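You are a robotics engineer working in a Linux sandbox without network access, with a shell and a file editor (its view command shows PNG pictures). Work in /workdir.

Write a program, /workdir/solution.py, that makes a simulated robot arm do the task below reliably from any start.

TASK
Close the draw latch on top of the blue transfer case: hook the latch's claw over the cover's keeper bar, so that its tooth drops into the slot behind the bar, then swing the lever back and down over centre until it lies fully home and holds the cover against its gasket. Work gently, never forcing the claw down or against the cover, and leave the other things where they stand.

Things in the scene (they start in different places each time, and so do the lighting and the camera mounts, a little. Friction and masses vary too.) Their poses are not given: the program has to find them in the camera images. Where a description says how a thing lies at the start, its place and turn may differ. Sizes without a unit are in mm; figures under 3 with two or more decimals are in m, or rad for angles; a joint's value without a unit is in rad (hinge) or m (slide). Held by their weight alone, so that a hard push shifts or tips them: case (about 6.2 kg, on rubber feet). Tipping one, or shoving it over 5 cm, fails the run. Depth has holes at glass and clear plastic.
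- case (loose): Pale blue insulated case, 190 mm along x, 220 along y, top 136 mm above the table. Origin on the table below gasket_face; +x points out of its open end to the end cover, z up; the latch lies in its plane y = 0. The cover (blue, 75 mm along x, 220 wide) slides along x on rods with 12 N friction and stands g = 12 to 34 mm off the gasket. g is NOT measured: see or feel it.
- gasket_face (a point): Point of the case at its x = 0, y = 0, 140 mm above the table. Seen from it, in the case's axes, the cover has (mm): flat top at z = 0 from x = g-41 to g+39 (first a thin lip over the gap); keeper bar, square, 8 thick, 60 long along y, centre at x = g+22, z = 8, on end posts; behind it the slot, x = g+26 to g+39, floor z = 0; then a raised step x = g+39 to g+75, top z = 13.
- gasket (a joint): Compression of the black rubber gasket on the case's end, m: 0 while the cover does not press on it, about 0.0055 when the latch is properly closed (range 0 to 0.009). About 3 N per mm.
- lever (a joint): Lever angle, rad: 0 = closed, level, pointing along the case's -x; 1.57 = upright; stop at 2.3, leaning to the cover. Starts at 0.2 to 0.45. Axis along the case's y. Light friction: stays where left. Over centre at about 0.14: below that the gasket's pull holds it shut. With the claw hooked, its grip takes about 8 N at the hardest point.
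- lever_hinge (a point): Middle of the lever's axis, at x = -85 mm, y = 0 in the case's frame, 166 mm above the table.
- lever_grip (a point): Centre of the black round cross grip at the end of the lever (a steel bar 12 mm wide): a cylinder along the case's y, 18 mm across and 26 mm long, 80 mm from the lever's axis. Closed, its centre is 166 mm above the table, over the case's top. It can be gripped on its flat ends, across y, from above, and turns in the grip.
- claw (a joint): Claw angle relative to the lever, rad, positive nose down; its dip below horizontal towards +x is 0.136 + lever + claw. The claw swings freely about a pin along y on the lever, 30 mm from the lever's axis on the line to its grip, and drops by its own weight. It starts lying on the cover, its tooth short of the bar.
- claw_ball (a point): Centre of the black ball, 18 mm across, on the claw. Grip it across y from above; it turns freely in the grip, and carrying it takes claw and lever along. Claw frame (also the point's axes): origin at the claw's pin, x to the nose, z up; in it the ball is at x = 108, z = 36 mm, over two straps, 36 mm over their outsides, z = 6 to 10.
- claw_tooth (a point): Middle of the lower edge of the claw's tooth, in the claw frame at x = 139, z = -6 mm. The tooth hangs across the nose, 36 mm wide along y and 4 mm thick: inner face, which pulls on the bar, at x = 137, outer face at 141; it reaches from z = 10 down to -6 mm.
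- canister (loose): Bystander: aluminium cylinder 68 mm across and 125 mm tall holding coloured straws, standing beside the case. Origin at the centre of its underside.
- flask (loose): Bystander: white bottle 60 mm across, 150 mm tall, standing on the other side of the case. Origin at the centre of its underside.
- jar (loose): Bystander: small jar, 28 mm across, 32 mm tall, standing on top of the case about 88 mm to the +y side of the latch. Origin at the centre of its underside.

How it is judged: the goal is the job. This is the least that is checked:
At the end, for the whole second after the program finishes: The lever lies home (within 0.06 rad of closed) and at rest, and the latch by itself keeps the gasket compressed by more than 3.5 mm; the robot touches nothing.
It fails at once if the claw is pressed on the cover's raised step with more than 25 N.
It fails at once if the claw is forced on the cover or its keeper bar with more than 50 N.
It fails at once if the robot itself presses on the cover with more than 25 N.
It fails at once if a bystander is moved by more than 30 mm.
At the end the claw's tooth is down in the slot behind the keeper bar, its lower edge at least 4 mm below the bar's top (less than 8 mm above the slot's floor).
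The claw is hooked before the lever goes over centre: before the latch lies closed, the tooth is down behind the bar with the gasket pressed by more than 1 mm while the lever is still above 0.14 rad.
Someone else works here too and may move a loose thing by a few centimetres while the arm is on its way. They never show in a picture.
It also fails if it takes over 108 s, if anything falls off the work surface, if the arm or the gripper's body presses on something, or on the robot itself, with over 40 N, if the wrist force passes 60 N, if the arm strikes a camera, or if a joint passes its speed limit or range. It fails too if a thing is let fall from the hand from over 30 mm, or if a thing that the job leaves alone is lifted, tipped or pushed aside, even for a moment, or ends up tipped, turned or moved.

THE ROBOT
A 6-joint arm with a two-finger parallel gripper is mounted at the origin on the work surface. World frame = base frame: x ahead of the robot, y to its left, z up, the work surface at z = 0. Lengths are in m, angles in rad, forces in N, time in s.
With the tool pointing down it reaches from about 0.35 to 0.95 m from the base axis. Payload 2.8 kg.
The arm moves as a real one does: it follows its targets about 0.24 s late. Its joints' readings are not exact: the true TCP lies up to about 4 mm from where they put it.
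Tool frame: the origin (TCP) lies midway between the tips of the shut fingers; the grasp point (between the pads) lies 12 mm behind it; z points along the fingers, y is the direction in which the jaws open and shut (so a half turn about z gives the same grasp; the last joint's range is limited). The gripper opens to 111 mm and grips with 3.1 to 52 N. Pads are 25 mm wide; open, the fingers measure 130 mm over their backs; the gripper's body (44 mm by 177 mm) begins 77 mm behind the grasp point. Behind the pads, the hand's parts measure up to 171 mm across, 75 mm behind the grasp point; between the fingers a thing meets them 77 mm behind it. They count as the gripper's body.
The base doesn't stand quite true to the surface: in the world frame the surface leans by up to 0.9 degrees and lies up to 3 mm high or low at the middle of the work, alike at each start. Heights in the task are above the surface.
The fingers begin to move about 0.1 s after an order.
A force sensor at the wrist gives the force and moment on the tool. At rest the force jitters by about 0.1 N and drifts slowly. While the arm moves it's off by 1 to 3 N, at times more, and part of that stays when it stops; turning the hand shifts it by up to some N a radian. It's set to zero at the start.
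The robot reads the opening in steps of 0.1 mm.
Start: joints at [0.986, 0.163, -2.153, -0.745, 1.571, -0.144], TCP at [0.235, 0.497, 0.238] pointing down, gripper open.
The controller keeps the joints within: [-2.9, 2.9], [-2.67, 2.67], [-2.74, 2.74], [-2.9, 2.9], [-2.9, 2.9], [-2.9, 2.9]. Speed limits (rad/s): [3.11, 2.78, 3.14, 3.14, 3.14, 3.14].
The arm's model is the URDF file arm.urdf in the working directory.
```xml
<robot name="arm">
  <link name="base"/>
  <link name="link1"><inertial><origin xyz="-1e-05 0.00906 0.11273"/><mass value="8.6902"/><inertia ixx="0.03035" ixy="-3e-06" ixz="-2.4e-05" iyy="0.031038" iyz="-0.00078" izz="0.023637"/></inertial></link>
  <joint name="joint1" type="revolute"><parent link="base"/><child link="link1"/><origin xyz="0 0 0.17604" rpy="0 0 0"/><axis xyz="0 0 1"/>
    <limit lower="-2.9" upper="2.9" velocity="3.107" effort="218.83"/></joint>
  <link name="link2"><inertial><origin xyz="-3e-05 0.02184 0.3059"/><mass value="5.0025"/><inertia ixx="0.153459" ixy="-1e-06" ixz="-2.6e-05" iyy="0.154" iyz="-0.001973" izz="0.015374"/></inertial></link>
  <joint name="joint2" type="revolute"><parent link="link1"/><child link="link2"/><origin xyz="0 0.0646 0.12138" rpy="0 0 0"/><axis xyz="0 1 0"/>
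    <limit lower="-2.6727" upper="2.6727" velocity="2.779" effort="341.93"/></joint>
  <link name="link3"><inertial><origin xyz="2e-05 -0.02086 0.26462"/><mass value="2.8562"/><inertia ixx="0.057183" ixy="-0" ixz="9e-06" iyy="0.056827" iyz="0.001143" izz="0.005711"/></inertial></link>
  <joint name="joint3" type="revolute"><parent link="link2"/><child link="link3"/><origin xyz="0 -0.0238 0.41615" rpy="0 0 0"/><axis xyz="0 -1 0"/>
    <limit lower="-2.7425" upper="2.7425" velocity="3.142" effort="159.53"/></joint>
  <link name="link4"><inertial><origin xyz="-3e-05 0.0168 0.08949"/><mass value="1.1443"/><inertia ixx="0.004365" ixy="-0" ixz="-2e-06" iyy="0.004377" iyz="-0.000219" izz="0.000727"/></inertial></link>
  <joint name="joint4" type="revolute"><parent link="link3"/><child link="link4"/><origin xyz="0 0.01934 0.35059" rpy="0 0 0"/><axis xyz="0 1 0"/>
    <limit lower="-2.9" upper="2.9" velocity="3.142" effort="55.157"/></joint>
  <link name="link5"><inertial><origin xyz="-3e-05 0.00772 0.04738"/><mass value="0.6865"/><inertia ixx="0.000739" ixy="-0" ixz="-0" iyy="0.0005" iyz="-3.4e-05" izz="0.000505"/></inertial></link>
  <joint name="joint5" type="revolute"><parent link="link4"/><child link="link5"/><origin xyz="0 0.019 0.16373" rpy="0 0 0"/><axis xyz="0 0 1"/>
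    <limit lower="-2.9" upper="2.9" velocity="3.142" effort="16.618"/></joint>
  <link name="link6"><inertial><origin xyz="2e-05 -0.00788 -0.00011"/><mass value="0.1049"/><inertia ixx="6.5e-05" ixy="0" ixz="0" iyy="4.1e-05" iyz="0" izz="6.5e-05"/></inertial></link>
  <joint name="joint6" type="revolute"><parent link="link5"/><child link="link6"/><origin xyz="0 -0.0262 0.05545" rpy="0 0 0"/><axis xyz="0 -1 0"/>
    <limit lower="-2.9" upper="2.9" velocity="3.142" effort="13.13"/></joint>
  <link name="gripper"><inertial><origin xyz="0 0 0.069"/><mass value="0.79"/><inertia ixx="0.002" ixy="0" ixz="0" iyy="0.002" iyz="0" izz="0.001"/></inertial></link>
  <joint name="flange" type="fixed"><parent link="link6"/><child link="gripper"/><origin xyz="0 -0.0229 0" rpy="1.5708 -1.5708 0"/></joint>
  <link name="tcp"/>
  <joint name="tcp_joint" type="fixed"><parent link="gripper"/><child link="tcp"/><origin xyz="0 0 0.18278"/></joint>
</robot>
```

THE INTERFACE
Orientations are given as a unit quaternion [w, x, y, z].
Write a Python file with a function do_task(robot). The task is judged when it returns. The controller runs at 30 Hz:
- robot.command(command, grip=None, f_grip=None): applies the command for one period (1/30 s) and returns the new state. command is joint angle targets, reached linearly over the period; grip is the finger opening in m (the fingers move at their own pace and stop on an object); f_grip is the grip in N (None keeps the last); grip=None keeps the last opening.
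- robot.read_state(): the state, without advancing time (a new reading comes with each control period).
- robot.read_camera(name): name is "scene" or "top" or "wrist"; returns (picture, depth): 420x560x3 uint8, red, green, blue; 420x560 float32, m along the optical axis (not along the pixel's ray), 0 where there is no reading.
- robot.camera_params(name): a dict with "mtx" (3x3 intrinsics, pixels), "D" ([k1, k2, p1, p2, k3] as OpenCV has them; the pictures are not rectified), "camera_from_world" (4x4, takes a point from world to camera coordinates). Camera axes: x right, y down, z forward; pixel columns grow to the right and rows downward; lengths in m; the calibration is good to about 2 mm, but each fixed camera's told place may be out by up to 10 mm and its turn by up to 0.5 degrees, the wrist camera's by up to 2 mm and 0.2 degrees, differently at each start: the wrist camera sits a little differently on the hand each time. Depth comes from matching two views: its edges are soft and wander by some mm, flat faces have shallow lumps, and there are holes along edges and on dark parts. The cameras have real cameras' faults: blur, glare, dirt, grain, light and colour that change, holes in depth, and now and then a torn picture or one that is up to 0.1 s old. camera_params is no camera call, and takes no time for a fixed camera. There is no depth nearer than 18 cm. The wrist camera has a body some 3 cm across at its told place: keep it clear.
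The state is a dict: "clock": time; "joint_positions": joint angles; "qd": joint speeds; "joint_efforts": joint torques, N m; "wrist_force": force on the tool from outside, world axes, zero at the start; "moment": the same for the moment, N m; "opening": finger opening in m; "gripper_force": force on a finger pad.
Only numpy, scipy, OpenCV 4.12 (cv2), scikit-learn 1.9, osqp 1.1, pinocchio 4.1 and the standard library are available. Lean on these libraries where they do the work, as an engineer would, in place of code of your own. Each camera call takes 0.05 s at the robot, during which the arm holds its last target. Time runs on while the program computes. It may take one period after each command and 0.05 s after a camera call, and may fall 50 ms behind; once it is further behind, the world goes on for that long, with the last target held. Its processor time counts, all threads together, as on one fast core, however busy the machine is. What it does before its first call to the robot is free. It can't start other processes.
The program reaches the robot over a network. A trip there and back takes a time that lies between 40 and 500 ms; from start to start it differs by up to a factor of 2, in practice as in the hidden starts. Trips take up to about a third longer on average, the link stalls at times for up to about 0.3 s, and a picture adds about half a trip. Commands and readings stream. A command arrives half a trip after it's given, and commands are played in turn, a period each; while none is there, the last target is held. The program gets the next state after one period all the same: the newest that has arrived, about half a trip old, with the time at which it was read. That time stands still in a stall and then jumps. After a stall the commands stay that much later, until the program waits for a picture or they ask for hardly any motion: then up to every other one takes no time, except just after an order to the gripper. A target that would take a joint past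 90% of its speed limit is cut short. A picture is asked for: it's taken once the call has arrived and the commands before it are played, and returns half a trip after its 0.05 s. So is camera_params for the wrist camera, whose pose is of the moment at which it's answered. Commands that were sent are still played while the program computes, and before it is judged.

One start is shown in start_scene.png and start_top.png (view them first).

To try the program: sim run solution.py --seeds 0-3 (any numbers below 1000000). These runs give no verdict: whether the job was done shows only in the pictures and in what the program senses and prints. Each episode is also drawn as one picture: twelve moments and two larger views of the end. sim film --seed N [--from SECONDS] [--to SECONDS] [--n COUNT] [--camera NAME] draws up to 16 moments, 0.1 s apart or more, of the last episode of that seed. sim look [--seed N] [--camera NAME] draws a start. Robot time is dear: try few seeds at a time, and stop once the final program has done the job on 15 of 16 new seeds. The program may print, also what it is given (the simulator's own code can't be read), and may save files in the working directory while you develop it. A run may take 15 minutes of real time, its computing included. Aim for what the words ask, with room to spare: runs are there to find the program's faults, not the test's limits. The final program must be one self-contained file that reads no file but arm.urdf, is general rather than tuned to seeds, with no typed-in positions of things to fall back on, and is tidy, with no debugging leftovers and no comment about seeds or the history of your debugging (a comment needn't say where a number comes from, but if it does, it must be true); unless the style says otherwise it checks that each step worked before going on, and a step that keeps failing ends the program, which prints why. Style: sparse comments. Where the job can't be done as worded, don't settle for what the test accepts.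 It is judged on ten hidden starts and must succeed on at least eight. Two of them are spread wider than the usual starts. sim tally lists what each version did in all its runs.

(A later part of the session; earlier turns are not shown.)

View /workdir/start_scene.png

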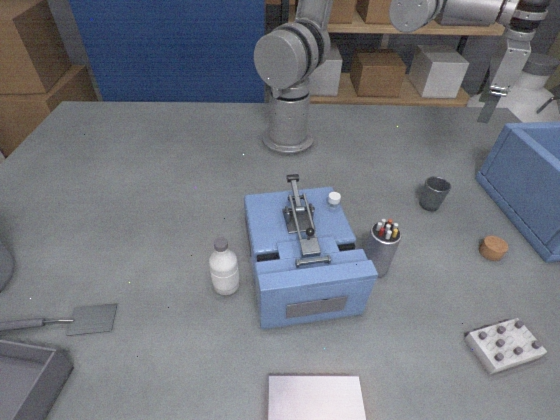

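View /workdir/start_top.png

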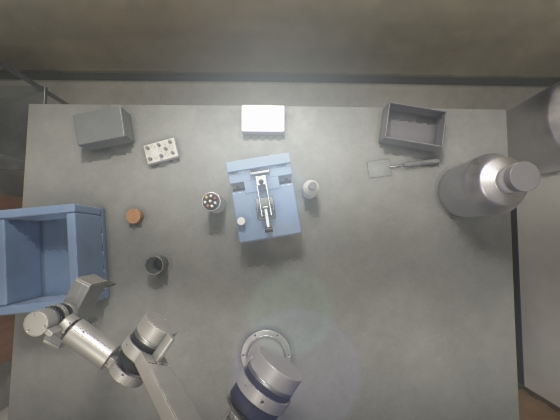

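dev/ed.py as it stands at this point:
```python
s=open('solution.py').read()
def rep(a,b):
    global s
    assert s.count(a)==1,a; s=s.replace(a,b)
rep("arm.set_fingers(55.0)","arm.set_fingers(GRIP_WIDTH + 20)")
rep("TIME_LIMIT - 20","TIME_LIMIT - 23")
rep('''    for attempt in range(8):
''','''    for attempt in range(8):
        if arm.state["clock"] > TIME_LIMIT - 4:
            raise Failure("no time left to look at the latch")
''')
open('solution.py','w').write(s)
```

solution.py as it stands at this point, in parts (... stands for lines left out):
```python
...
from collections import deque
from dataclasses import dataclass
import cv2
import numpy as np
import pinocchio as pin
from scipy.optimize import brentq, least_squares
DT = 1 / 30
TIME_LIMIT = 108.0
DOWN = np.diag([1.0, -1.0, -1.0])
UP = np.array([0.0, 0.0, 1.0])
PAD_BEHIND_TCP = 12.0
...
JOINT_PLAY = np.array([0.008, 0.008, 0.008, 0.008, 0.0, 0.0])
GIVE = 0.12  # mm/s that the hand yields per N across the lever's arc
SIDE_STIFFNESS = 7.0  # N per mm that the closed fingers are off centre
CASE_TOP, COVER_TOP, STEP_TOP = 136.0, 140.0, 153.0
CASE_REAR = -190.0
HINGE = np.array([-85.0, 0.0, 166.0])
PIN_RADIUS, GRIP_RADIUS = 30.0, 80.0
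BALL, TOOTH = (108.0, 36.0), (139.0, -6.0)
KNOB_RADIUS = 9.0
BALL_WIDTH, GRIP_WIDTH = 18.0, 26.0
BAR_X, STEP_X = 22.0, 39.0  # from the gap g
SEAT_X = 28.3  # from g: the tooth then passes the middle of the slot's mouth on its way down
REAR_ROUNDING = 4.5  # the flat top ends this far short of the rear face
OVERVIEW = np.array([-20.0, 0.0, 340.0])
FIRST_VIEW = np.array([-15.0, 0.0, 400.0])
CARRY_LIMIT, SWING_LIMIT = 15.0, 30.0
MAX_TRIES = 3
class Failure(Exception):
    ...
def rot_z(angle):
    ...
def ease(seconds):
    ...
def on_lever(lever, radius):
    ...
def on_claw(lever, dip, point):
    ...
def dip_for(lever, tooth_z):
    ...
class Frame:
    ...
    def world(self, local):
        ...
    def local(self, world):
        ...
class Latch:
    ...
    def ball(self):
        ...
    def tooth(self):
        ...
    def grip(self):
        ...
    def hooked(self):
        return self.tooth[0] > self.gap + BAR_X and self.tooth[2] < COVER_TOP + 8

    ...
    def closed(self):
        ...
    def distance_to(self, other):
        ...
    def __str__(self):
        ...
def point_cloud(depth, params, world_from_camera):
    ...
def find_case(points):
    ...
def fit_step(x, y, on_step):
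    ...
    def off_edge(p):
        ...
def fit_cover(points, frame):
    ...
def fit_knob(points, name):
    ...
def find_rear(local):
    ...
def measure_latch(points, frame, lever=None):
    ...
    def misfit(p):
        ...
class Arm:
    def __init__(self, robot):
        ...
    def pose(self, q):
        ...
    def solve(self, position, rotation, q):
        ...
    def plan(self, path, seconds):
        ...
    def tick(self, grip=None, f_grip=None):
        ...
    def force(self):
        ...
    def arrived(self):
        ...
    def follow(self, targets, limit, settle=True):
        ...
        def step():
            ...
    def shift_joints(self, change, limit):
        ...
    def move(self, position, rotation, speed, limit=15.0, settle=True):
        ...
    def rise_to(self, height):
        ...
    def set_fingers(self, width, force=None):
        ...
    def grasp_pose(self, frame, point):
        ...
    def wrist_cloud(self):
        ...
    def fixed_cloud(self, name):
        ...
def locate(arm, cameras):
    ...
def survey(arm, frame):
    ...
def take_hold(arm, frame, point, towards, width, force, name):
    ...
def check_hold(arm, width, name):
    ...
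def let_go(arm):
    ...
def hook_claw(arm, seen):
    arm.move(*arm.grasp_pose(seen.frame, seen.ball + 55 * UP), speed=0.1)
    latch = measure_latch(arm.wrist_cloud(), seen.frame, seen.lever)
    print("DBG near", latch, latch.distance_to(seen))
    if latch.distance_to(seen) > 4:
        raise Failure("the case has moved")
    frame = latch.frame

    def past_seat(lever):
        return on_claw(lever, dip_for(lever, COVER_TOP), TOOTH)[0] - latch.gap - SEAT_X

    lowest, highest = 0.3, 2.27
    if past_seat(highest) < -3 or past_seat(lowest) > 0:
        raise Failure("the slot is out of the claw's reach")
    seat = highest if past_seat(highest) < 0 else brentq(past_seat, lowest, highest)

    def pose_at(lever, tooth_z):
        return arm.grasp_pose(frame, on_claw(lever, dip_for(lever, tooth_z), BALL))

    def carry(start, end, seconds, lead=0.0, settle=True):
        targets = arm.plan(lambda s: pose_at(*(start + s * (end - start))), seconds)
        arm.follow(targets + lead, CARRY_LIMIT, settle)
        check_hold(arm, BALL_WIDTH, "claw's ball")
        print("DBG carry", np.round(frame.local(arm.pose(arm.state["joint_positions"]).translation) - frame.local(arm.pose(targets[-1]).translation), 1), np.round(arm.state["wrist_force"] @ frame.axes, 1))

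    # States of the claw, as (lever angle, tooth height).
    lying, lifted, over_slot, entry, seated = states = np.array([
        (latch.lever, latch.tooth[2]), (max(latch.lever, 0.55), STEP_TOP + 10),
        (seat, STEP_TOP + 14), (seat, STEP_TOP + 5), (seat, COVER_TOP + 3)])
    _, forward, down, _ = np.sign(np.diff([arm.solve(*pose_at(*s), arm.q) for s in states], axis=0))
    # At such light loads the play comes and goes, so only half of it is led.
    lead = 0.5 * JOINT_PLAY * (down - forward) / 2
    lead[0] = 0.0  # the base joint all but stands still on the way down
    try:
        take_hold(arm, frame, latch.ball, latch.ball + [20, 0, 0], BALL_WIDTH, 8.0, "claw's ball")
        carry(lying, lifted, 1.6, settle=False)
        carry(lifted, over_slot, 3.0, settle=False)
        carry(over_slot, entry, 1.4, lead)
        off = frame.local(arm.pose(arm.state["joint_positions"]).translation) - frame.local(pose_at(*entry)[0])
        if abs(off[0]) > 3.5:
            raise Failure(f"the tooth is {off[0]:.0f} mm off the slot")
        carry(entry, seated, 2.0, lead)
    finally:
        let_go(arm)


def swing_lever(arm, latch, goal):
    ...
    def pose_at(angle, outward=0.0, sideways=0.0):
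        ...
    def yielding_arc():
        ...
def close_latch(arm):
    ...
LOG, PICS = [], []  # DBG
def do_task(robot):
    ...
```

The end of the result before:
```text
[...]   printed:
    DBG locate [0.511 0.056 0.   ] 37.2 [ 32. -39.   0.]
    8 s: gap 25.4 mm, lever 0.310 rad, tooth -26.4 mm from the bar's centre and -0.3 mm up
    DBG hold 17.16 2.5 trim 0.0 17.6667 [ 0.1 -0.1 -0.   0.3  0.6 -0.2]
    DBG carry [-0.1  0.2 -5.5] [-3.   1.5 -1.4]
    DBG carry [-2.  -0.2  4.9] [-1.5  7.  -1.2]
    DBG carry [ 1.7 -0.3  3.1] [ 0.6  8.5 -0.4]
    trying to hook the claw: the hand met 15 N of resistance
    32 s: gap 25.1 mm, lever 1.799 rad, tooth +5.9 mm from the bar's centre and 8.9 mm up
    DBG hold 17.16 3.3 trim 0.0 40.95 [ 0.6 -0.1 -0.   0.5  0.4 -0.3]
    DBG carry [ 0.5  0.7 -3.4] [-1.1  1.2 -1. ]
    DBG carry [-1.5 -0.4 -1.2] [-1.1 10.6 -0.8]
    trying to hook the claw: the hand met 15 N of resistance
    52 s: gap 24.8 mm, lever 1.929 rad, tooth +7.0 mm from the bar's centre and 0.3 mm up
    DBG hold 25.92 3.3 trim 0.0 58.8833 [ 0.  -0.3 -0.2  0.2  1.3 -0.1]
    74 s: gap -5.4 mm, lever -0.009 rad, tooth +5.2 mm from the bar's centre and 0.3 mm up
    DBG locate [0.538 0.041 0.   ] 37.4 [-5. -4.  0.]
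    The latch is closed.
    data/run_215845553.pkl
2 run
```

```bash
cd /workdir; sed -i 's/latch.ball + \[20, 0, 0\], BALL/onward, BALL/; s/COVER_TOP + 8/COVER_TOP + 7/' solution.py
sed -i 's/^    lead\[0\] = 0.0 .*/&\n    onward = latch.ball + [np.copysign(20, seat - latch.lever), 0, 0]/' solution.py
cp solution.py dev/debug_version.py; grep -v DBG dev/debug_version.py > solution.py; cat solution.py
cat solution.py - > dev/inject.py <<'E'
_hook,N=hook_claw,[0]
def hook_claw(arm,seen):
    N[0]+=1
    swing_lever(arm,seen,0.05) if N[0]==1 else _hook(arm,seen)
E
sim run dev/inject.py --seeds 16
```

```text
"""Close the draw latch: carry the claw over the keeper bar by its ball, then swing the lever home.

Latch geometry is in mm in the case's frame, with z measured from the table; the arm works in m.
"""
from collections import deque
from dataclasses import dataclass

import cv2
import numpy as np
import pinocchio as pin
from scipy.optimize import brentq, least_squares

DT = 1 / 30
TIME_LIMIT = 108.0
DOWN = np.diag([1.0, -1.0, -1.0])
UP = np.array([0.0, 0.0, 1.0])
PAD_BEHIND_TCP = 12.0
# Under load, friction stalls a reversing joint until its target has moved this far (rad).
JOINT_PLAY = np.array([0.008, 0.008, 0.008, 0.008, 0.0, 0.0])
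GIVE = 0.12  # mm/s that the hand yields per N across the lever's arc
SIDE_STIFFNESS = 7.0  # N per mm that the closed fingers are off centre

CASE_TOP, COVER_TOP, STEP_TOP = 136.0, 140.0, 153.0
CASE_REAR = -190.0
HINGE = np.array([-85.0, 0.0, 166.0])
PIN_RADIUS, GRIP_RADIUS = 30.0, 80.0
BALL, TOOTH = (108.0, 36.0), (139.0, -6.0)
KNOB_RADIUS = 9.0
BALL_WIDTH, GRIP_WIDTH = 18.0, 26.0
BAR_X, STEP_X = 22.0, 39.0  # from the gap g
SEAT_X = 28.3  # from g: the tooth then passes the middle of the slot's mouth on its way down
REAR_ROUNDING = 4.5  # the flat top ends this far short of the rear face

OVERVIEW = np.array([-20.0, 0.0, 340.0])
FIRST_VIEW = np.array([-15.0, 0.0, 400.0])
CARRY_LIMIT, SWING_LIMIT = 15.0, 30.0
MAX_TRIES = 3


class Failure(Exception):
    """A step did not work."""


def rot_z(angle):
    return pin.exp3(angle * UP)


def ease(seconds):
    return 0.5 - 0.5 * np.cos(np.linspace(0, np.pi, int(seconds / DT) + 1)[1:])


def on_lever(lever, radius):
    return HINGE + radius * np.array([-np.cos(lever), 0.0, np.sin(lever)])


def on_claw(lever, dip, point):
    c, s = np.cos(dip), np.sin(dip)
    x, z = point
    return on_lever(lever, PIN_RADIUS) + [x * c + z * s, 0.0, z * c - x * s]


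def dip_for(lever, tooth_z):
    drop = on_lever(lever, PIN_RADIUS)[2] - tooth_z
    return np.arcsin(drop / np.hypot(*TOOTH)) + np.arctan2(TOOTH[1], TOOTH[0])


@dataclass
class Frame:
    origin: np.ndarray
    axes: np.ndarray

    def world(self, local):
        return self.origin + self.axes @ local / 1000

    def local(self, world):
        return (world - self.origin) @ self.axes * 1000


@dataclass
class Latch:
    frame: Frame
    gap: float
    lever: float
    dip: float

    @property
    def ball(self):
        return on_claw(self.lever, self.dip, BALL)

    @property
    def tooth(self):
        return on_claw(self.lever, self.dip, TOOTH)

    @property
    def grip(self):
        return on_lever(self.lever, GRIP_RADIUS)

    @property
    def hooked(self):
        return self.tooth[0] > self.gap + BAR_X and self.tooth[2] < COVER_TOP + 7

    @property
    def closed(self):
        return self.hooked and self.lever < 0.04 and self.gap < -2.5

    def distance_to(self, other):
        a, b = ([s.frame.world(p) for p in (s.ball, s.grip, [s.gap, 0, COVER_TOP])] for s in (self, other))
        return 1000 * np.linalg.norm(np.subtract(a, b), axis=1).max()

    def __str__(self):
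        return (f"gap {self.gap:.1f} mm, lever {self.lever:.3f} rad, tooth "
                f"{self.tooth[0] - self.gap - BAR_X:+.1f} mm from the bar's centre "
                f"and {self.tooth[2] - COVER_TOP:.1f} mm up")


def point_cloud(depth, params, world_from_camera):
    v, u = np.nonzero(depth > 0)
    if len(u) < 5000:
        raise Failure("the depth picture is empty")
    pixels = np.c_[u, v].astype(np.float32)[:, None]
    rays = cv2.undistortPoints(pixels, params["mtx"], params["D"])[:, 0]
    points = np.c_[rays, np.ones(len(rays))] * depth[v, u, None]
    return points @ world_from_camera[:3, :3].T + world_from_camera[:3, 3]


def find_case(points):
    """Rough pose of the case: match its outline against a height map of the arm's workspace."""
    corner, cell, shape = np.array([0.05, -0.85]), 0.005, (220, 340)
    points = points[(np.hypot(points[:, 0], points[:, 1]) < 1.0) & (points[:, 0] > 0.2)
                    & (np.abs(points[:, 1]) < 0.8) & (points[:, 2] > -0.05) & (points[:, 2] < 0.23)]
    basis = np.c_[points[:, :2], np.ones(len(points))]
    table = np.array([0.0, 0.0, np.median(points[:, 2])])
    for tolerance in (0.02, 0.01, 0.006):
        near = np.abs(basis @ table - points[:, 2]) < tolerance
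        table = np.linalg.lstsq(basis[near], points[near, 2], rcond=None)[0]
    height = points[:, 2] - basis @ table
    heights = np.zeros(shape, np.float32)
    np.maximum.at(heights, tuple(((points[:, :2] - corner) / cell).astype(int).T), height)
    heights = cv2.medianBlur(heights, 3)
    raised = ((heights > 0.12) & (heights < 0.21)).astype(np.float32)

    u, v = np.mgrid[-40:41, -40:41] * cell
    matches = []
    for yaw in np.radians(np.arange(-90, 90, 3)):
        x, y = np.abs(u * np.cos(yaw) + v * np.sin(yaw)), np.abs(v * np.cos(yaw) - u * np.sin(yaw))
        body, rim = (x < 0.144) & (y < 0.11), (x < 0.164) & (y < 0.13)
        template = ((2.0 * body - rim) / body.sum()).astype(np.float32)
        _, score, _, (col, row) = cv2.minMaxLoc(cv2.matchTemplate(raised, template, cv2.TM_CCORR))
        matches.append((score, yaw, row, col))
    score, yaw, row, col = max(matches)
    if score < 0.6:
        raise Failure("no case in sight")
    centre = np.r_[corner + (np.array([row, col]) + 40.5) * cell, 0.0]

    # The higher end is the cover's.
    x, y, _ = ((points - centre) @ rot_z(yaw)).T
    top = (height > 0.12) & (np.abs(y) > 0.025) & (np.abs(y) < 0.095)
    front, back = (np.median(height[top & (np.abs(x - end) < 0.015)]) for end in (0.122, -0.122))
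    if back > front:
        yaw += np.pi
    return Frame(centre + rot_z(yaw) @ [0.046, 0.0, 0.0], rot_z(yaw))


def fit_step(x, y, on_step):
    """Rectangle (centre x, centre y, turn, half length, half width) around the cover's raised step."""
    corner = np.array([-20.0, -190.0])
    mask = np.zeros((200, 380), np.uint8)
    cells = (np.c_[x, y][on_step] - corner).astype(int)
    mask[tuple(cells[((cells >= 0) & (cells < mask.shape)).all(axis=1)].T)] = 1
    mask = cv2.morphologyEx(mask, cv2.MORPH_CLOSE, np.ones((3, 3)))
    for outline in cv2.findContours(mask, cv2.RETR_EXTERNAL, cv2.CHAIN_APPROX_NONE)[0]:
        cv2.drawContours(mask, [outline], 0, 1, cv2.FILLED)
    mask = cv2.morphologyEx(mask, cv2.MORPH_OPEN, np.ones((9, 9)))
    outlines = cv2.findContours(mask, cv2.RETR_EXTERNAL, cv2.CHAIN_APPROX_NONE)[0]
    outline = max(outlines, key=cv2.contourArea, default=None)
    if outline is None or cv2.contourArea(outline) < 3000:
        raise Failure("the cover's step is not in view")
    edge = outline[:, 0, ::-1] + corner + 0.5

    def off_edge(p):
        return np.max(np.abs((edge - p[:2]) @ rot_z(p[2])[:2, :2]) - p[3:], axis=1)

    turn = -np.arctan(np.polyfit(edge[:, 1], edge[:, 0], 1)[0])
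    start = [*edge.mean(axis=0), turn, 18.0, 110.0]
    rough = least_squares(off_edge, start, loss="soft_l1").x
    return least_squares(off_edge, rough, loss="cauchy", f_scale=0.8).x


def fit_cover(points, frame):
    """Level and turn the frame onto the case; also returns the step's near edge and size."""
    for _ in range(3):
        x, y, z = frame.local(points).T
        on_case = (x > -175) & (x < -35) & (np.abs(y) > 40) & (np.abs(y) < 95) & (np.abs(z - CASE_TOP) < 15)
        if on_case.sum() < 500:
            raise Failure("the case's top is not in view")
        rise = z - np.median(z[on_case])
        on_step = np.abs(rise - (STEP_TOP - CASE_TOP)) < 6.5
        cx, cy, turn, half_length, half_width = fit_step(x, y, on_step)
        on_step &= (np.abs(x - cx) < 12) & (np.abs(y - cy) < 95)
        flat = on_step | (on_case & (np.abs(rise) < 3))
        excess = z - np.where(on_step, STEP_TOP, CASE_TOP)
        sx, sy, lift = np.linalg.lstsq(np.c_[x, y, np.ones(len(x))][flat], excess[flat], rcond=None)[0]
        axes = frame.axes @ pin.exp3(np.array([sy, -sx, 0.0])) @ rot_z(turn)
        step = frame.world([cx, cy, STEP_TOP + sx * cx + sy * cy + lift])
        frame = Frame(step - axes @ [cx, 0.0, STEP_TOP] / 1000, axes)
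    return frame, cx - half_length, (2 * half_length, 2 * half_width)


def fit_knob(points, name):
    """Centre of the ball (points in 3D) or of the cross grip (points in the x-z plane)."""
    if len(points) < 30:
        raise Failure(f"the {name} is not in view")
    start = np.median(points, axis=0)
    start[-1] -= 6
    fit = least_squares(lambda c: np.linalg.norm(points - c, axis=1) - KNOB_RADIUS, start,
                        loss="soft_l1", f_scale=0.5)
    if np.median(np.abs(fit.fun)) > 1.2:
        raise Failure(f"the {name} is not seen clearly")
    return fit.x


def find_rear(local):
    x, y, z = local.T
    top = (np.abs(z - CASE_TOP) < 3) & (x > -250) & (x < -100)
    lanes = [x[top & (np.abs(y - lane) < 2.5)] for lane in np.r_[-65:-24:5, 25:66:5]]
    ends = [np.partition(lane, 3)[3] for lane in lanes if len(lane) > 50]
    if len(ends) < 6:
        raise Failure("the case's rear edge is not in view")
    return np.median(ends) - REAR_ROUNDING


def measure_latch(points, frame, lever=None):
    """Fit the linkage to a wrist view. A close view misses the lever, so its angle must be given."""
    frame, step_edge, step_size = fit_cover(points, frame)
    if abs(step_size[0] - 35) > 3.5 or abs(step_size[1] - 218) > 6:
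        raise Failure("the cover's step is not seen whole")
    local = frame.local(points)
    rear_shift = find_rear(local) - CASE_REAR if lever is None else 0.0
    x, y, z = local.T
    straps = y[(np.abs(y) < 22) & (z > STEP_TOP + 3) & (x > -60) & (x < 20)]
    if len(straps) < 200:
        raise Failure("the claw is not in view")
    middle = np.mean(np.percentile(straps, [8, 92]))
    local = local[np.abs(y) < 16]
    x, y, z = (local - [rear_shift, 0, 0]).T

    near_ball = (x > -15) & (x < 75) & (z > 175) & (z < 215)
    if near_ball.sum() < 30:
        raise Failure("the claw's ball is not in view")
    ball = fit_knob(local[near_ball & (z > np.percentile(z[near_ball], 95) - 10)], "claw's ball")
    if lever is None:
        radius, angle = np.hypot(x - HINGE[0], z - HINGE[2]), np.arctan2(z - HINGE[2], HINGE[0] - x)
        near_grip = (radius > 73) & (radius < 95) & (angle > -0.1) & (angle < 2.5)
        grip = fit_knob(local[near_grip][:, ::2], "lever's grip")
        start = np.arctan2(grip[1] - HINGE[2], HINGE[0] + rear_shift - grip[0])
    else:
        start = lever

    def misfit(p):
        shift, angle, dip = p
        on_ball = on_claw(angle, dip, BALL)[::2] + [shift, 0] - ball[::2]
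        if lever is not None:
            return np.r_[on_ball, GRIP_RADIUS * (angle - lever)]
        return np.r_[on_ball, on_lever(angle, GRIP_RADIUS)[::2] + [shift, 0] - grip, shift - rear_shift]

    fit = least_squares(misfit, [rear_shift, start, 0.25])
    if np.abs(fit.fun).max() > 2.5 or max(abs(ball[1]), abs(middle)) > 3.5:
        raise Failure("what is seen does not fit the latch")
    shift, angle, dip = fit.x
    return Latch(Frame(frame.world([shift, middle, 0]), frame.axes), step_edge - shift - STEP_X, angle, dip)


class Arm:
    def __init__(self, robot):
        self.model = pin.buildModelFromUrdf("arm.urdf")
        self.data = self.model.createData()
        self.tcp = self.model.getFrameId("tcp")
        self.robot = robot
        self.state = robot.read_state()
        self.q = np.array(self.state["joint_positions"])
        self.side_trim = 0.0
        self.empty_force = None  # set while the hand holds something
        self.camera = robot.camera_params("wrist")
        self.mount = np.linalg.inv(self.camera["camera_from_world"] @ self.pose(self.q).homogeneous)

    def pose(self, q):
        pin.framesForwardKinematics(self.model, self.data, q)
        return self.data.oMf[self.tcp].copy()

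    def solve(self, position, rotation, q):
        for _ in range(60):
            pose = self.pose(q)
            error = np.r_[position - pose.translation, pin.log3(rotation @ pose.rotation.T)]
            if np.abs(error).max() < 1e-6 and np.all(np.abs(q) < self.model.upperPositionLimit - 0.03):
                return q
            jacobian = pin.computeFrameJacobian(self.model, self.data, q, self.tcp, pin.LOCAL_WORLD_ALIGNED)
            q = q + np.linalg.solve(jacobian.T @ jacobian + 1e-6 * np.eye(6), jacobian.T @ error)
        raise Failure("the pose is out of the arm's reach")

    def plan(self, path, seconds):
        """Joint targets that ease along path(0..1) -> (position, rotation)."""
        targets = [self.q]
        for s in ease(seconds):
            targets.append(self.solve(*path(s), targets[-1]))
        return np.array(targets[1:])

    def tick(self, grip=None, f_grip=None):
        self.state = self.robot.command(self.q, grip, f_grip)

    def force(self):
        total = np.zeros(3)
        for _ in range(4):
            self.tick()
            total += self.state["wrist_force"]
        return total / 4

    def arrived(self):
        lag = np.abs(self.state["joint_positions"] - self.q).max()
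        return lag < 6e-4 and np.abs(self.state["qd"]).max() < 0.01

    def follow(self, targets, limit, settle=True):
        """Play the targets; back off and fail if the wrist force changes by more than limit."""
        rest = self.state["wrist_force"] if self.empty_force is None else self.empty_force
        recent = deque(maxlen=4)

        def step():
            self.tick()
            recent.append(self.state)
            push = np.linalg.norm(np.mean([s["wrist_force"] for s in recent][-2:], axis=0) - rest)
            if push > limit:
                for q in np.linspace(self.q, recent[0]["joint_positions"], 10):
                    self.q = q
                    self.tick()
                raise Failure(f"the hand met {push:.0f} N of resistance")

        for q in targets:
            if np.abs(q - self.q).max() > 2.0 * DT:
                raise Failure("the path is too fast for the joints")
            self.q = q
            step()
        for _ in range(40 if settle else 0):
            if self.arrived():
                break
            step()

    def shift_joints(self, change, limit):
        self.follow(self.q + np.outer(ease(0.4), change), limit)

    def move(self, position, rotation, speed, limit=15.0, settle=True):
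        start = self.pose(self.q)
        shift, turn = position - start.translation, pin.log3(rotation @ start.rotation.T)
        distance = np.linalg.norm(shift)
        seconds = max(distance / speed, 2.5 * np.sqrt(distance), np.linalg.norm(turn) / 0.6, 0.3)
        targets = self.plan(lambda s: (start.translation + s * shift, pin.exp3(s * turn) @ start.rotation), seconds)
        self.follow(targets, limit, settle)

    def rise_to(self, height):
        pose = self.pose(self.q)
        if height > pose.translation[2]:
            self.move(np.r_[pose.translation[:2], height], pose.rotation, 0.12, settle=False)

    def set_fingers(self, width, force=None):
        """Order an opening in mm, wait for the fingers to stop, and return the opening reached."""
        self.tick(width / 1000, force)
        openings = []
        for _ in range(120):
            self.tick()
            openings = openings[-5:] + [1000 * self.state["opening"]]
            there = abs(openings[-1] - width) < 1 or (openings[-1] > width and self.state["gripper_force"] > 2)
            if there and len(openings) == 6 and np.ptp(openings) < 0.25:
                break
        return openings[-1]

    def grasp_pose(self, frame, point):
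        return frame.world(point + [0.0, self.side_trim, -PAD_BEHIND_TCP]), frame.axes @ DOWN

    def wrist_cloud(self):
        _, depth = self.robot.read_camera("wrist")
        self.tick()
        points = point_cloud(depth, self.camera, self.pose(self.state["joint_positions"]).homogeneous @ self.mount)
        return points[points[:, 2] > 0.1]

    def fixed_cloud(self, name):
        _, depth = self.robot.read_camera(name)
        params = self.robot.camera_params(name)
        return point_cloud(depth, params, np.linalg.inv(params["camera_from_world"]))


def locate(arm, cameras):
    """Find the case with a fixed camera and take a first look at it from the wrist."""
    for name in cameras:
        try:
            frame = find_case(arm.fixed_cloud(name))
            arm.rise_to(0.33)
            arm.move(frame.world(FIRST_VIEW), frame.axes @ DOWN, 0.22)
            frame, step_edge, _ = fit_cover(arm.wrist_cloud(), frame)
            return Frame(frame.world([step_edge - STEP_X - 23, 0, 0]), frame.axes)
        except Failure as why:
            print(f"locating with the {name} camera: {why}")
    raise Failure("could not find the case")


def survey(arm, frame):
    """Look at the whole latch from above until two looks agree."""
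    last = None
    for attempt in range(8):
        if arm.state["clock"] > TIME_LIMIT - 4:
            raise Failure("no time left to look at the latch")
        if last is None:
            nudge = np.array([4.0, 6.0, 5.0]) * (attempt % 3) * (-1) ** attempt
            arm.move(frame.world(OVERVIEW + nudge), frame.axes @ DOWN, 0.12)
        try:
            latch = measure_latch(arm.wrist_cloud(), frame)
        except Failure as why:
            print(f"survey: {why}")
            last = None
            if attempt in (1, 4):
                frame = locate(arm, ("scene", "scene"))
            continue
        if last is not None and latch.distance_to(last) < 2:
            return latch
        frame, last = latch.frame, latch
    raise Failure("could not measure the latch")


def take_hold(arm, frame, point, towards, width, force, name):
    """Pinch a knob, centred by feel, with the joints' play taken up for a move towards another point."""
    arm.set_fingers(width + 30)
    for attempt in range(3):
        there = arm.solve(*arm.grasp_pose(frame, point), arm.q)
        heading = np.sign(arm.solve(*arm.grasp_pose(frame, towards), there) - there)
        run_up = arm.pose(there - 0.6 * JOINT_PLAY * heading)
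        arm.move(run_up.translation, run_up.rotation, speed=0.03, limit=8.0)
        arm.shift_joints(there - arm.q, limit=8.0)
        rest = arm.force()
        opening = arm.set_fingers(0.0, force)
        side = (arm.force() - rest) @ frame.axes[:, 1]
        if not -3 < opening - width < 8:
            raise Failure(f"missed the {name}: the fingers closed to {opening:.0f} mm")
        if abs(side) < 6 or attempt == 2:
            arm.empty_force = rest
            return
        arm.side_trim += side / SIDE_STIFFNESS + np.sign(side) * max(opening - width, 0) / 2
        arm.set_fingers(width + 20)


def check_hold(arm, width, name):
    if 1000 * arm.state["opening"] < width - 3:
        raise Failure(f"the {name} slipped from the fingers")


def let_go(arm):
    pose = arm.pose(arm.q)
    arm.set_fingers(GRIP_WIDTH + 20)
    arm.empty_force = None
    arm.move(pose.translation + 0.04 * UP, pose.rotation, 0.06, settle=False)
    arm.tick(0.111)


def hook_claw(arm, seen):
    arm.move(*arm.grasp_pose(seen.frame, seen.ball + 55 * UP), speed=0.1)
    latch = measure_latch(arm.wrist_cloud(), seen.frame, seen.lever)
    if latch.distance_to(seen) > 4:
        raise Failure("the case has moved")
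    frame = latch.frame

    def past_seat(lever):
        return on_claw(lever, dip_for(lever, COVER_TOP), TOOTH)[0] - latch.gap - SEAT_X

    lowest, highest = 0.3, 2.27
    if past_seat(highest) < -3 or past_seat(lowest) > 0:
        raise Failure("the slot is out of the claw's reach")
    seat = highest if past_seat(highest) < 0 else brentq(past_seat, lowest, highest)

    def pose_at(lever, tooth_z):
        return arm.grasp_pose(frame, on_claw(lever, dip_for(lever, tooth_z), BALL))

    def carry(start, end, seconds, lead=0.0, settle=True):
        targets = arm.plan(lambda s: pose_at(*(start + s * (end - start))), seconds)
        arm.follow(targets + lead, CARRY_LIMIT, settle)
        check_hold(arm, BALL_WIDTH, "claw's ball")

    # States of the claw, as (lever angle, tooth height).
    lying, lifted, over_slot, entry, seated = states = np.array([
        (latch.lever, latch.tooth[2]), (max(latch.lever, 0.55), STEP_TOP + 10),
        (seat, STEP_TOP + 14), (seat, STEP_TOP + 5), (seat, COVER_TOP + 3)])
    _, forward, down, _ = np.sign(np.diff([arm.solve(*pose_at(*s), arm.q) for s in states], axis=0))
    # At such light loads the play comes and goes, so only half of it is led.
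    lead = 0.5 * JOINT_PLAY * (down - forward) / 2
    lead[0] = 0.0  # the base joint all but stands still on the way down
    onward = latch.ball + [np.copysign(20, seat - latch.lever), 0, 0]
    try:
        take_hold(arm, frame, latch.ball, onward, BALL_WIDTH, 8.0, "claw's ball")
        carry(lying, lifted, 1.6, settle=False)
        carry(lifted, over_slot, 3.0, settle=False)
        carry(over_slot, entry, 1.4, lead)
        off = frame.local(arm.pose(arm.state["joint_positions"]).translation) - frame.local(pose_at(*entry)[0])
        if abs(off[0]) > 3.5:
            raise Failure(f"the tooth is {off[0]:.0f} mm off the slot")
        carry(entry, seated, 2.0, lead)
    finally:
        let_go(arm)


def swing_lever(arm, latch, goal):
    frame, sweep = latch.frame, goal - latch.lever
    seconds = 1.0 + 4.0 * abs(sweep)

    def pose_at(angle, outward=0.0, sideways=0.0):
        return arm.grasp_pose(frame, on_lever(angle, GRIP_RADIUS + outward) + [0.0, sideways, 0.0])

    def yielding_arc():
        rates = np.gradient(arm.plan(lambda s: pose_at(latch.lever + s * sweep), seconds), DT, axis=0)
        first = heading = np.sign(rates[0])
        give, lead = np.zeros(2), np.zeros(6)
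        for angle, rate in zip(latch.lever + sweep * ease(seconds), rates):
            heading = np.where(np.abs(rate) > 0.002, np.sign(rate), heading)
            lead += 0.3 * (JOINT_PLAY * (heading - first) / 2 - lead)
            x, _, z = frame.local(arm.pose(arm.state["joint_positions"]).translation) + PAD_BEHIND_TCP * UP - HINGE
            fx, fy, fz = (arm.state["wrist_force"] - arm.empty_force) @ frame.axes
            load = np.array([(fx * x + fz * z) / np.hypot(x, z), fy])
            give = np.clip(give + GIVE * DT * (load - np.clip(load, -2, 2)), -3, 3)
            yield arm.solve(*pose_at(angle, *give), arm.q) + lead

    arm.move(*arm.grasp_pose(frame, latch.grip + 40 * UP), speed=0.1, settle=False)
    try:
        onward = on_lever(latch.lever + 0.02 * sweep, GRIP_RADIUS)
        take_hold(arm, frame, latch.grip, onward, GRIP_WIDTH, 14.0, "lever's grip")
        arm.follow(yielding_arc(), SWING_LIMIT)
        check_hold(arm, GRIP_WIDTH, "lever's grip")
    finally:
        let_go(arm)


def close_latch(arm):
    frame = locate(arm, ("top", "scene", "top"))
    tries = {"lift the lever": 0, "hook the claw": 0, "close the lever": 0}
    while True:
        latch = survey(arm, frame)
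        frame = latch.frame
        print(f"{arm.state['clock']:.0f} s: {latch}")
        if latch.closed:
            return
        step = "close the lever" if latch.hooked else "hook the claw" if latch.lever > 0.15 else "lift the lever"
        tries[step] += 1
        if tries[step] > MAX_TRIES:
            raise Failure(f"could not {step} in {MAX_TRIES} tries")
        if arm.state["clock"] > TIME_LIMIT - 23:
            raise Failure(f"no time left to {step}")
        try:
            if step == "hook the claw":
                hook_claw(arm, latch)
            else:
                swing_lever(arm, latch, 0.0 if latch.hooked else 0.45)
        except Failure as why:
            print(f"trying to {step}: {why}")


def do_task(robot):
    try:
        close_latch(Arm(robot))
        print("The latch is closed.")
    except Failure as why:
        print(f"Stopped: {why}.")
seed 16: ran (85.28 s, 0.08 s of it while the program computed)
  peaks (forces smoothed over 0.04 s; joint_speed as a share of its limit): {'wrist_N': 19.81, 'joint_speed': 0.25}
  printed:
    9 s: gap 26.3 mm, lever 0.262 rad, tooth -27.4 mm from the bar's centre and -0.3 mm up
    23 s: gap 26.9 mm, lever 0.062 rad, tooth -27.5 mm from the bar's centre and -0.3 mm up
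    39 s: gap 26.8 mm, lever 0.436 rad, tooth -27.3 mm from the bar's centre and 0.0 mm up
    62 s: gap 25.8 mm, lever 1.927 rad, tooth +6.1 mm from the bar's centre and 0.6 mm up
    84 s: gap -4.3 mm, lever -0.009 rad, tooth +4.1 mm from the bar's centre and -0.0 mm up
    The latch is closed.
seed 16 drawn, picture: /workdir/pics/film_32_16.png
1 run
```

```bash
cd /workdir; cat > dev/ed.py <<'E'
s=open('solution.py').read()
def rep(a,b):
    global s
    assert s.count(a)==1,a; s=s.replace(a,b)
rep("CASE_REAR = -190.0\n","CASE_REAR = -190.0\nMID_GAP = 23.0  # middle of g's range; only aims the camera until g is measured\n")
rep("STEP_X - 23,","STEP_X - MID_GAP,")
rep("    return Frame(centre + rot_z(yaw) @ [0.046, 0.0, 0.0], rot_z(yaw))","    middle = (CASE_REAR + MID_GAP + COVER_LENGTH) / 2\n    return Frame(centre - rot_z(yaw) @ [middle / 1000, 0.0, 0.0], rot_z(yaw))")
rep("CASE_REAR = -190.0\n","CASE_REAR, COVER_LENGTH = -190.0, 75.0\n")
rep("MAX_TRIES = 3\n","MAX_TRIES = 3\nSTEP_SECONDS = 23.0\n")
rep("TIME_LIMIT - 23","TIME_LIMIT - STEP_SECONDS")
rep("CARRY_LIMIT, SWING_LIMIT = 15.0, 30.0","CARRY_LIMIT, SWING_LIMIT = 15.0, 30.0  # N")
rep("    lying, lifted, over_slot, entry, seated = states = np.array([","    states = np.array([")
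rep("    _, forward, down, _ =","    lying, lifted, over_slot, entry, seated = states\n    _, forward, down, _ =")
open('solution.py','w').write(s)
E
python3 dev/ed.py; sim run solution.py --seeds 100-107 | grep -v drawn
```

```text
seed 100: ran (52.33 s, 0.12 s of it while the program computed)
  peaks (forces smoothed over 0.04 s; joint_speed as a share of its limit): {'wrist_N': 17.72, 'joint_speed': 0.24}
  printed:
    8 s: gap 19.4 mm, lever 0.306 rad, tooth -20.2 mm from the bar's centre and 0.5 mm up
    30 s: gap 18.9 mm, lever 1.707 rad, tooth +5.8 mm from the bar's centre and 0.3 mm up
    51 s: gap -5.1 mm, lever -0.008 rad, tooth +5.0 mm from the bar's centre and 0.9 mm up
    The latch is closed.
seed 101: ran (59.04 s, 0.09 s of it while the program computed)
  peaks (forces smoothed over 0.04 s; joint_speed as a share of its limit): {'wrist_N': 19.41, 'joint_speed': 0.24}
  printed:
    9 s: gap 28.0 mm, lever 0.197 rad, tooth -29.1 mm from the bar's centre and -0.3 mm up
    34 s: gap 28.2 mm, lever 2.057 rad, tooth +7.7 mm from the bar's centre and 0.2 mm up
    57 s: gap -5.5 mm, lever -0.006 rad, tooth +5.3 mm from the bar's centre and 0.5 mm up
    The latch is closed.
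seed 102: ran (53.33 s, 0.09 s of it while the program computed)
  peaks (forces smoothed over 0.04 s; joint_speed as a share of its limit): {'wrist_N': 19.62, 'joint_speed': 0.21}
  printed:
    8 s: gap 27.4 mm, lever 0.295 rad, tooth -28.3 mm from the bar's centre and 0.3 mm up
    30 s: gap 27.7 mm, lever 1.947 rad, tooth +4.6 mm from the bar's centre and 0.1 mm up
    52 s: gap -5.3 mm, lever -0.014 rad, tooth +5.2 mm from the bar's centre and 0.6 mm up
    The latch is closed.
seed 103: ran (64.53 s, 0.13 s of it while the program computed)
  peaks (forces smoothed over 0.04 s; joint_speed as a share of its limit): {'wrist_N': 17.98, 'joint_speed': 0.21}
  printed:
    9 s: gap 30.1 mm, lever 0.196 rad, tooth -30.9 mm from the bar's centre and 0.6 mm up
    34 s: gap 30.6 mm, lever 2.215 rad, tooth +10.5 mm from the bar's centre and 0.7 mm up
    63 s: gap -5.4 mm, lever -0.011 rad, tooth +5.4 mm from the bar's centre and 1.3 mm up
    The latch is closed.
seed 104: ran (54.99 s, 0.09 s of it while the program computed)
  peaks (forces smoothed over 0.04 s; joint_speed as a share of its limit): {'wrist_N': 18.36, 'joint_speed': 0.21}
  printed:
    9 s: gap 20.3 mm, lever 0.369 rad, tooth -21.0 mm from the bar's centre and 0.7 mm up
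    32 s: gap 20.3 mm, lever 1.736 rad, tooth +5.4 mm from the bar's centre and 0.5 mm up
    53 s: gap -4.6 mm, lever -0.010 rad, tooth +4.6 mm from the bar's centre and 1.2 mm up
    The latch is closed.
seed 105: ran (60.92 s, 0.08 s of it while the program computed)
  peaks (forces smoothed over 0.04 s; joint_speed as a share of its limit): {'wrist_N': 17.7, 'joint_speed': 0.2}
  printed:
    8 s: gap 28.7 mm, lever 0.293 rad, tooth -29.6 mm from the bar's centre and 0.3 mm up
    32 s: gap 27.9 mm, lever 2.061 rad, tooth +8.2 mm from the bar's centre and 0.4 mm up
    59 s: gap -4.9 mm, lever -0.009 rad, tooth +4.8 mm from the bar's centre and 0.8 mm up
    The latch is closed.
seed 106: ran (59.06 s, 0.1 s of it while the program computed)
  peaks (forces smoothed over 0.04 s; joint_speed as a share of its limit): {'wrist_N': 18.88, 'joint_speed': 0.24}
  printed:
    10 s: gap 22.5 mm, lever 0.378 rad, tooth -23.2 mm from the bar's centre and 0.3 mm up
    35 s: gap 21.1 mm, lever 1.823 rad, tooth +7.3 mm from the bar's centre and 0.4 mm up
    57 s: gap -5.5 mm, lever -0.011 rad, tooth +5.3 mm from the bar's centre and 0.8 mm up
    The latch is closed.
seed 107: ran (57.09 s, 0.1 s of it while the program computed)
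  peaks (forces smoothed over 0.04 s; joint_speed as a share of its limit): {'wrist_N': 20.26, 'joint_speed': 0.2}
  printed:
    8 s: gap 32.4 mm, lever 0.272 rad, tooth -33.3 mm from the bar's centre and 0.4 mm up
    32 s: gap 32.3 mm, lever 2.228 rad, tooth +9.0 mm from the bar's centre and 0.0 mm up
    56 s: gap -4.4 mm, lever -0.007 rad, tooth +4.2 mm from the bar's centre and 0.5 mm up
    The latch is closed.
8 run
```

```bash
cd /workdir; sim run solution.py --seeds 108-115 | grep -v drawn; sim tally; python3 -c "
import cv2,glob,numpy as np
I=[cv2.imread(glob.glob(f'pics/film_*_{s}.png')[0]) for s in range(100,116)]
I=[cv2.resize(i[675:,:600],(440,330),interpolation=cv2.INTER_AREA) for i in I]
cv2.imwrite('m.png',np.vstack([np.hstack(I[k:k+4]) for k in range(0,16,4)]))"
```

View /workdir/m.png

```text
seed 108: ran (53.05 s, 0.11 s of it while the program computed)
  peaks (forces smoothed over 0.04 s; joint_speed as a share of its limit): {'wrist_N': 18.3, 'joint_speed': 0.24}
  printed:
    8 s: gap 24.6 mm, lever 0.198 rad, tooth -25.6 mm from the bar's centre and 0.1 mm up
    31 s: gap 24.1 mm, lever 1.882 rad, tooth +6.2 mm from the bar's centre and 0.3 mm up
    52 s: gap -5.3 mm, lever -0.009 rad, tooth +5.2 mm from the bar's centre and 0.9 mm up
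    The latch is closed.
seed 109: ran (63.17 s, 0.15 s of it while the program computed)
  peaks (forces smoothed over 0.04 s; joint_speed as a share of its limit): {'wrist_N': 16.2, 'joint_speed': 0.23}
  printed:
    10 s: gap 16.5 mm, lever 0.227 rad, tooth -17.5 mm from the bar's centre and -0.0 mm up
    35 s: gap 16.1 mm, lever 1.694 rad, tooth +8.0 mm from the bar's centre and -0.0 mm up
    62 s: gap -6.1 mm, lever -0.014 rad, tooth +6.0 mm from the bar's centre and 0.6 mm up
    The latch is closed.
seed 110: ran (54.56 s, 0.08 s of it while the program computed)
  peaks (forces smoothed over 0.04 s; joint_speed as a share of its limit): {'wrist_N': 22.45, 'joint_speed': 0.21}
  printed:
    8 s: gap 21.7 mm, lever 0.209 rad, tooth -22.8 mm from the bar's centre and -0.7 mm up
    31 s: gap 21.2 mm, lever 1.770 rad, tooth +5.5 mm from the bar's centre and 0.2 mm up
    53 s: gap -5.1 mm, lever -0.012 rad, tooth +4.9 mm from the bar's centre and 0.1 mm up
    The latch is closed.
seed 111: ran (57.18 s, 0.12 s of it while the program computed)
  peaks (forces smoothed over 0.04 s; joint_speed as a share of its limit): {'wrist_N': 18.85, 'joint_speed': 0.22}
  printed:
    9 s: gap 28.2 mm, lever 0.260 rad, tooth -29.3 mm from the bar's centre and -0.3 mm up
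    33 s: gap 27.6 mm, lever 2.025 rad, tooth +7.3 mm from the bar's centre and 0.1 mm up
    56 s: gap -6.7 mm, lever -0.014 rad, tooth +6.6 mm from the bar's centre and 0.5 mm up
    The latch is closed.
seed 112: ran (61.95 s, 0.09 s of it while the program computed)
  peaks (forces smoothed over 0.04 s; joint_speed as a share of its limit): {'wrist_N': 16.67, 'joint_speed': 0.21}
  printed:
    9 s: gap 24.7 mm, lever 0.267 rad, tooth -25.7 mm from the bar's centre and 0.0 mm up
    33 s: gap 23.6 mm, lever 1.953 rad, tooth +9.1 mm from the bar's centre and 0.6 mm up
    60 s: gap -5.1 mm, lever -0.009 rad, tooth +5.0 mm from the bar's centre and 0.6 mm up
    The latch is closed.
seed 113: ran (54.5 s, 0.06 s of it while the program computed)
  peaks (forces smoothed over 0.04 s; joint_speed as a share of its limit): {'wrist_N': 15.89, 'joint_speed': 0.21}
  printed:
    8 s: gap 19.1 mm, lever 0.210 rad, tooth -20.0 mm from the bar's centre and 0.4 mm up
    32 s: gap 18.0 mm, lever 1.751 rad, tooth +8.0 mm from the bar's centre and 0.1 mm up
    53 s: gap -5.4 mm, lever -0.008 rad, tooth +5.2 mm from the bar's centre and 0.6 mm up
    The latch is closed.
seed 114: ran (51.82 s, 0.11 s of it while the program computed)
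  peaks (forces smoothed over 0.04 s; joint_speed as a share of its limit): {'wrist_N': 18.95, 'joint_speed': 0.24}
  printed:
    8 s: gap 18.8 mm, lever 0.301 rad, tooth -19.7 mm from the bar's centre and 0.2 mm up
    30 s: gap 17.9 mm, lever 1.694 rad, tooth +6.6 mm from the bar's centre and 0.6 mm up
    50 s: gap -5.3 mm, lever -0.008 rad, tooth +5.2 mm from the bar's centre and 0.6 mm up
    The latch is closed.
seed 115: ran (51.99 s, 0.12 s of it while the program computed)
  peaks (forces smoothed over 0.04 s; joint_speed as a share of its limit): {'wrist_N': 14.75, 'joint_speed': 0.22}
  printed:
    8 s: gap 11.8 mm, lever 0.205 rad, tooth -12.8 mm from the bar's centre and 0.0 mm up
    31 s: gap 11.2 mm, lever 1.471 rad, tooth +6.4 mm from the bar's centre and 0.3 mm up
    50 s: gap -5.6 mm, lever -0.011 rad, tooth +5.5 mm from the bar's centre and 0.8 mm up
    The latch is closed.
8 run
version 1, dev/grab.py: 1 runs, on seeds 3; peak wrist force 0 N, highest fall 0 mm, largest shift of a thing to be left alone 0 mm
version 2, dev/look.py: 3 runs, on seeds 3-5; peak wrist force 1 N, highest fall 0 mm, largest shift of a thing to be left alone 0 mm
version 3, solution.py: 2 runs, on seeds 3-4; peak wrist force 22 N, highest fall 0 mm, largest shift of a thing to be left alone 0 mm
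version 4, dev/ident.py: 1 runs, on seeds 3; peak wrist force 1 N, highest fall 0 mm, largest shift of a thing to be left alone 0 mm
version 5, solution.py: 1 runs, on seeds 4; peak wrist force 22 N, highest fall 0 mm, largest shift of a thing to be left alone 0 mm
version 6, solution.py: 3 runs, on seeds 3-5; peak wrist force 26 N, highest fall 0 mm, largest shift of a thing to be left alone 0 mm
version 7, solution.py: 4 runs, on seeds 0-3; peak wrist force 22 N, highest fall 0 mm, largest shift of a thing to be left alone 0 mm
version 8, solution.py: 6 runs, on seeds 6-11; peak wrist force 22 N, highest fall 0 mm, largest shift of a thing to be left alone 0 mm
version 9, solution.py: 8 runs, on seeds 10-17; peak wrist force 22 N, highest fall 0 mm, largest shift of a thing to be left alone 0 mm
version 10, dev/inject.py: 2 runs, on seeds 13-14; peak wrist force 19 N, highest fall 0 mm, largest shift of a thing to be left alone 0 mm
version 11, dev/inject.py: 1 runs, on seeds 16; peak wrist force 20 N, highest fall 0 mm, largest shift of a thing to be left alone 0 mm
version 12, solution.py as it stands: 16 runs, on seeds 100-115; peak wrist force 22 N, highest fall 0 mm, largest shift of a thing to be left alone 0 mm
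```

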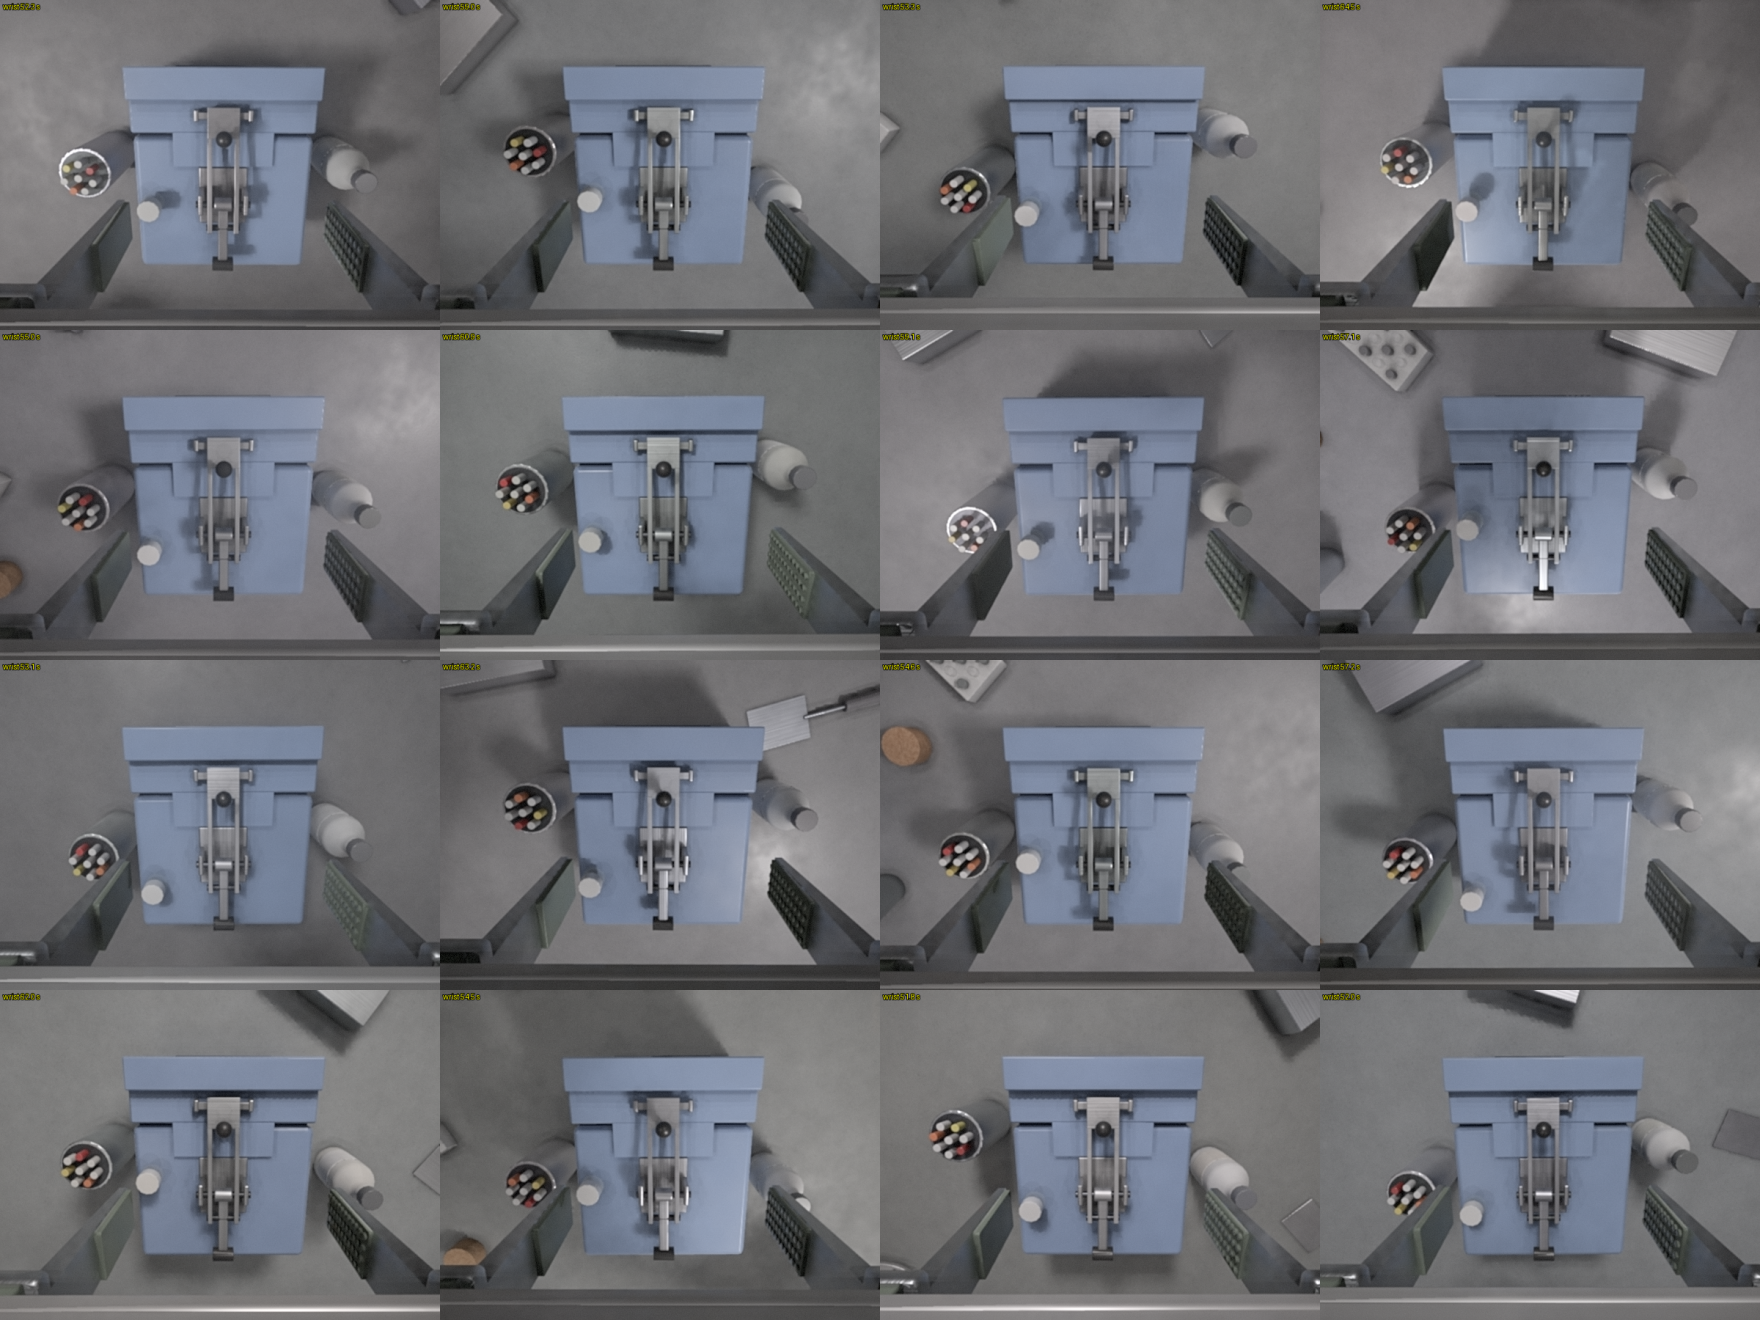

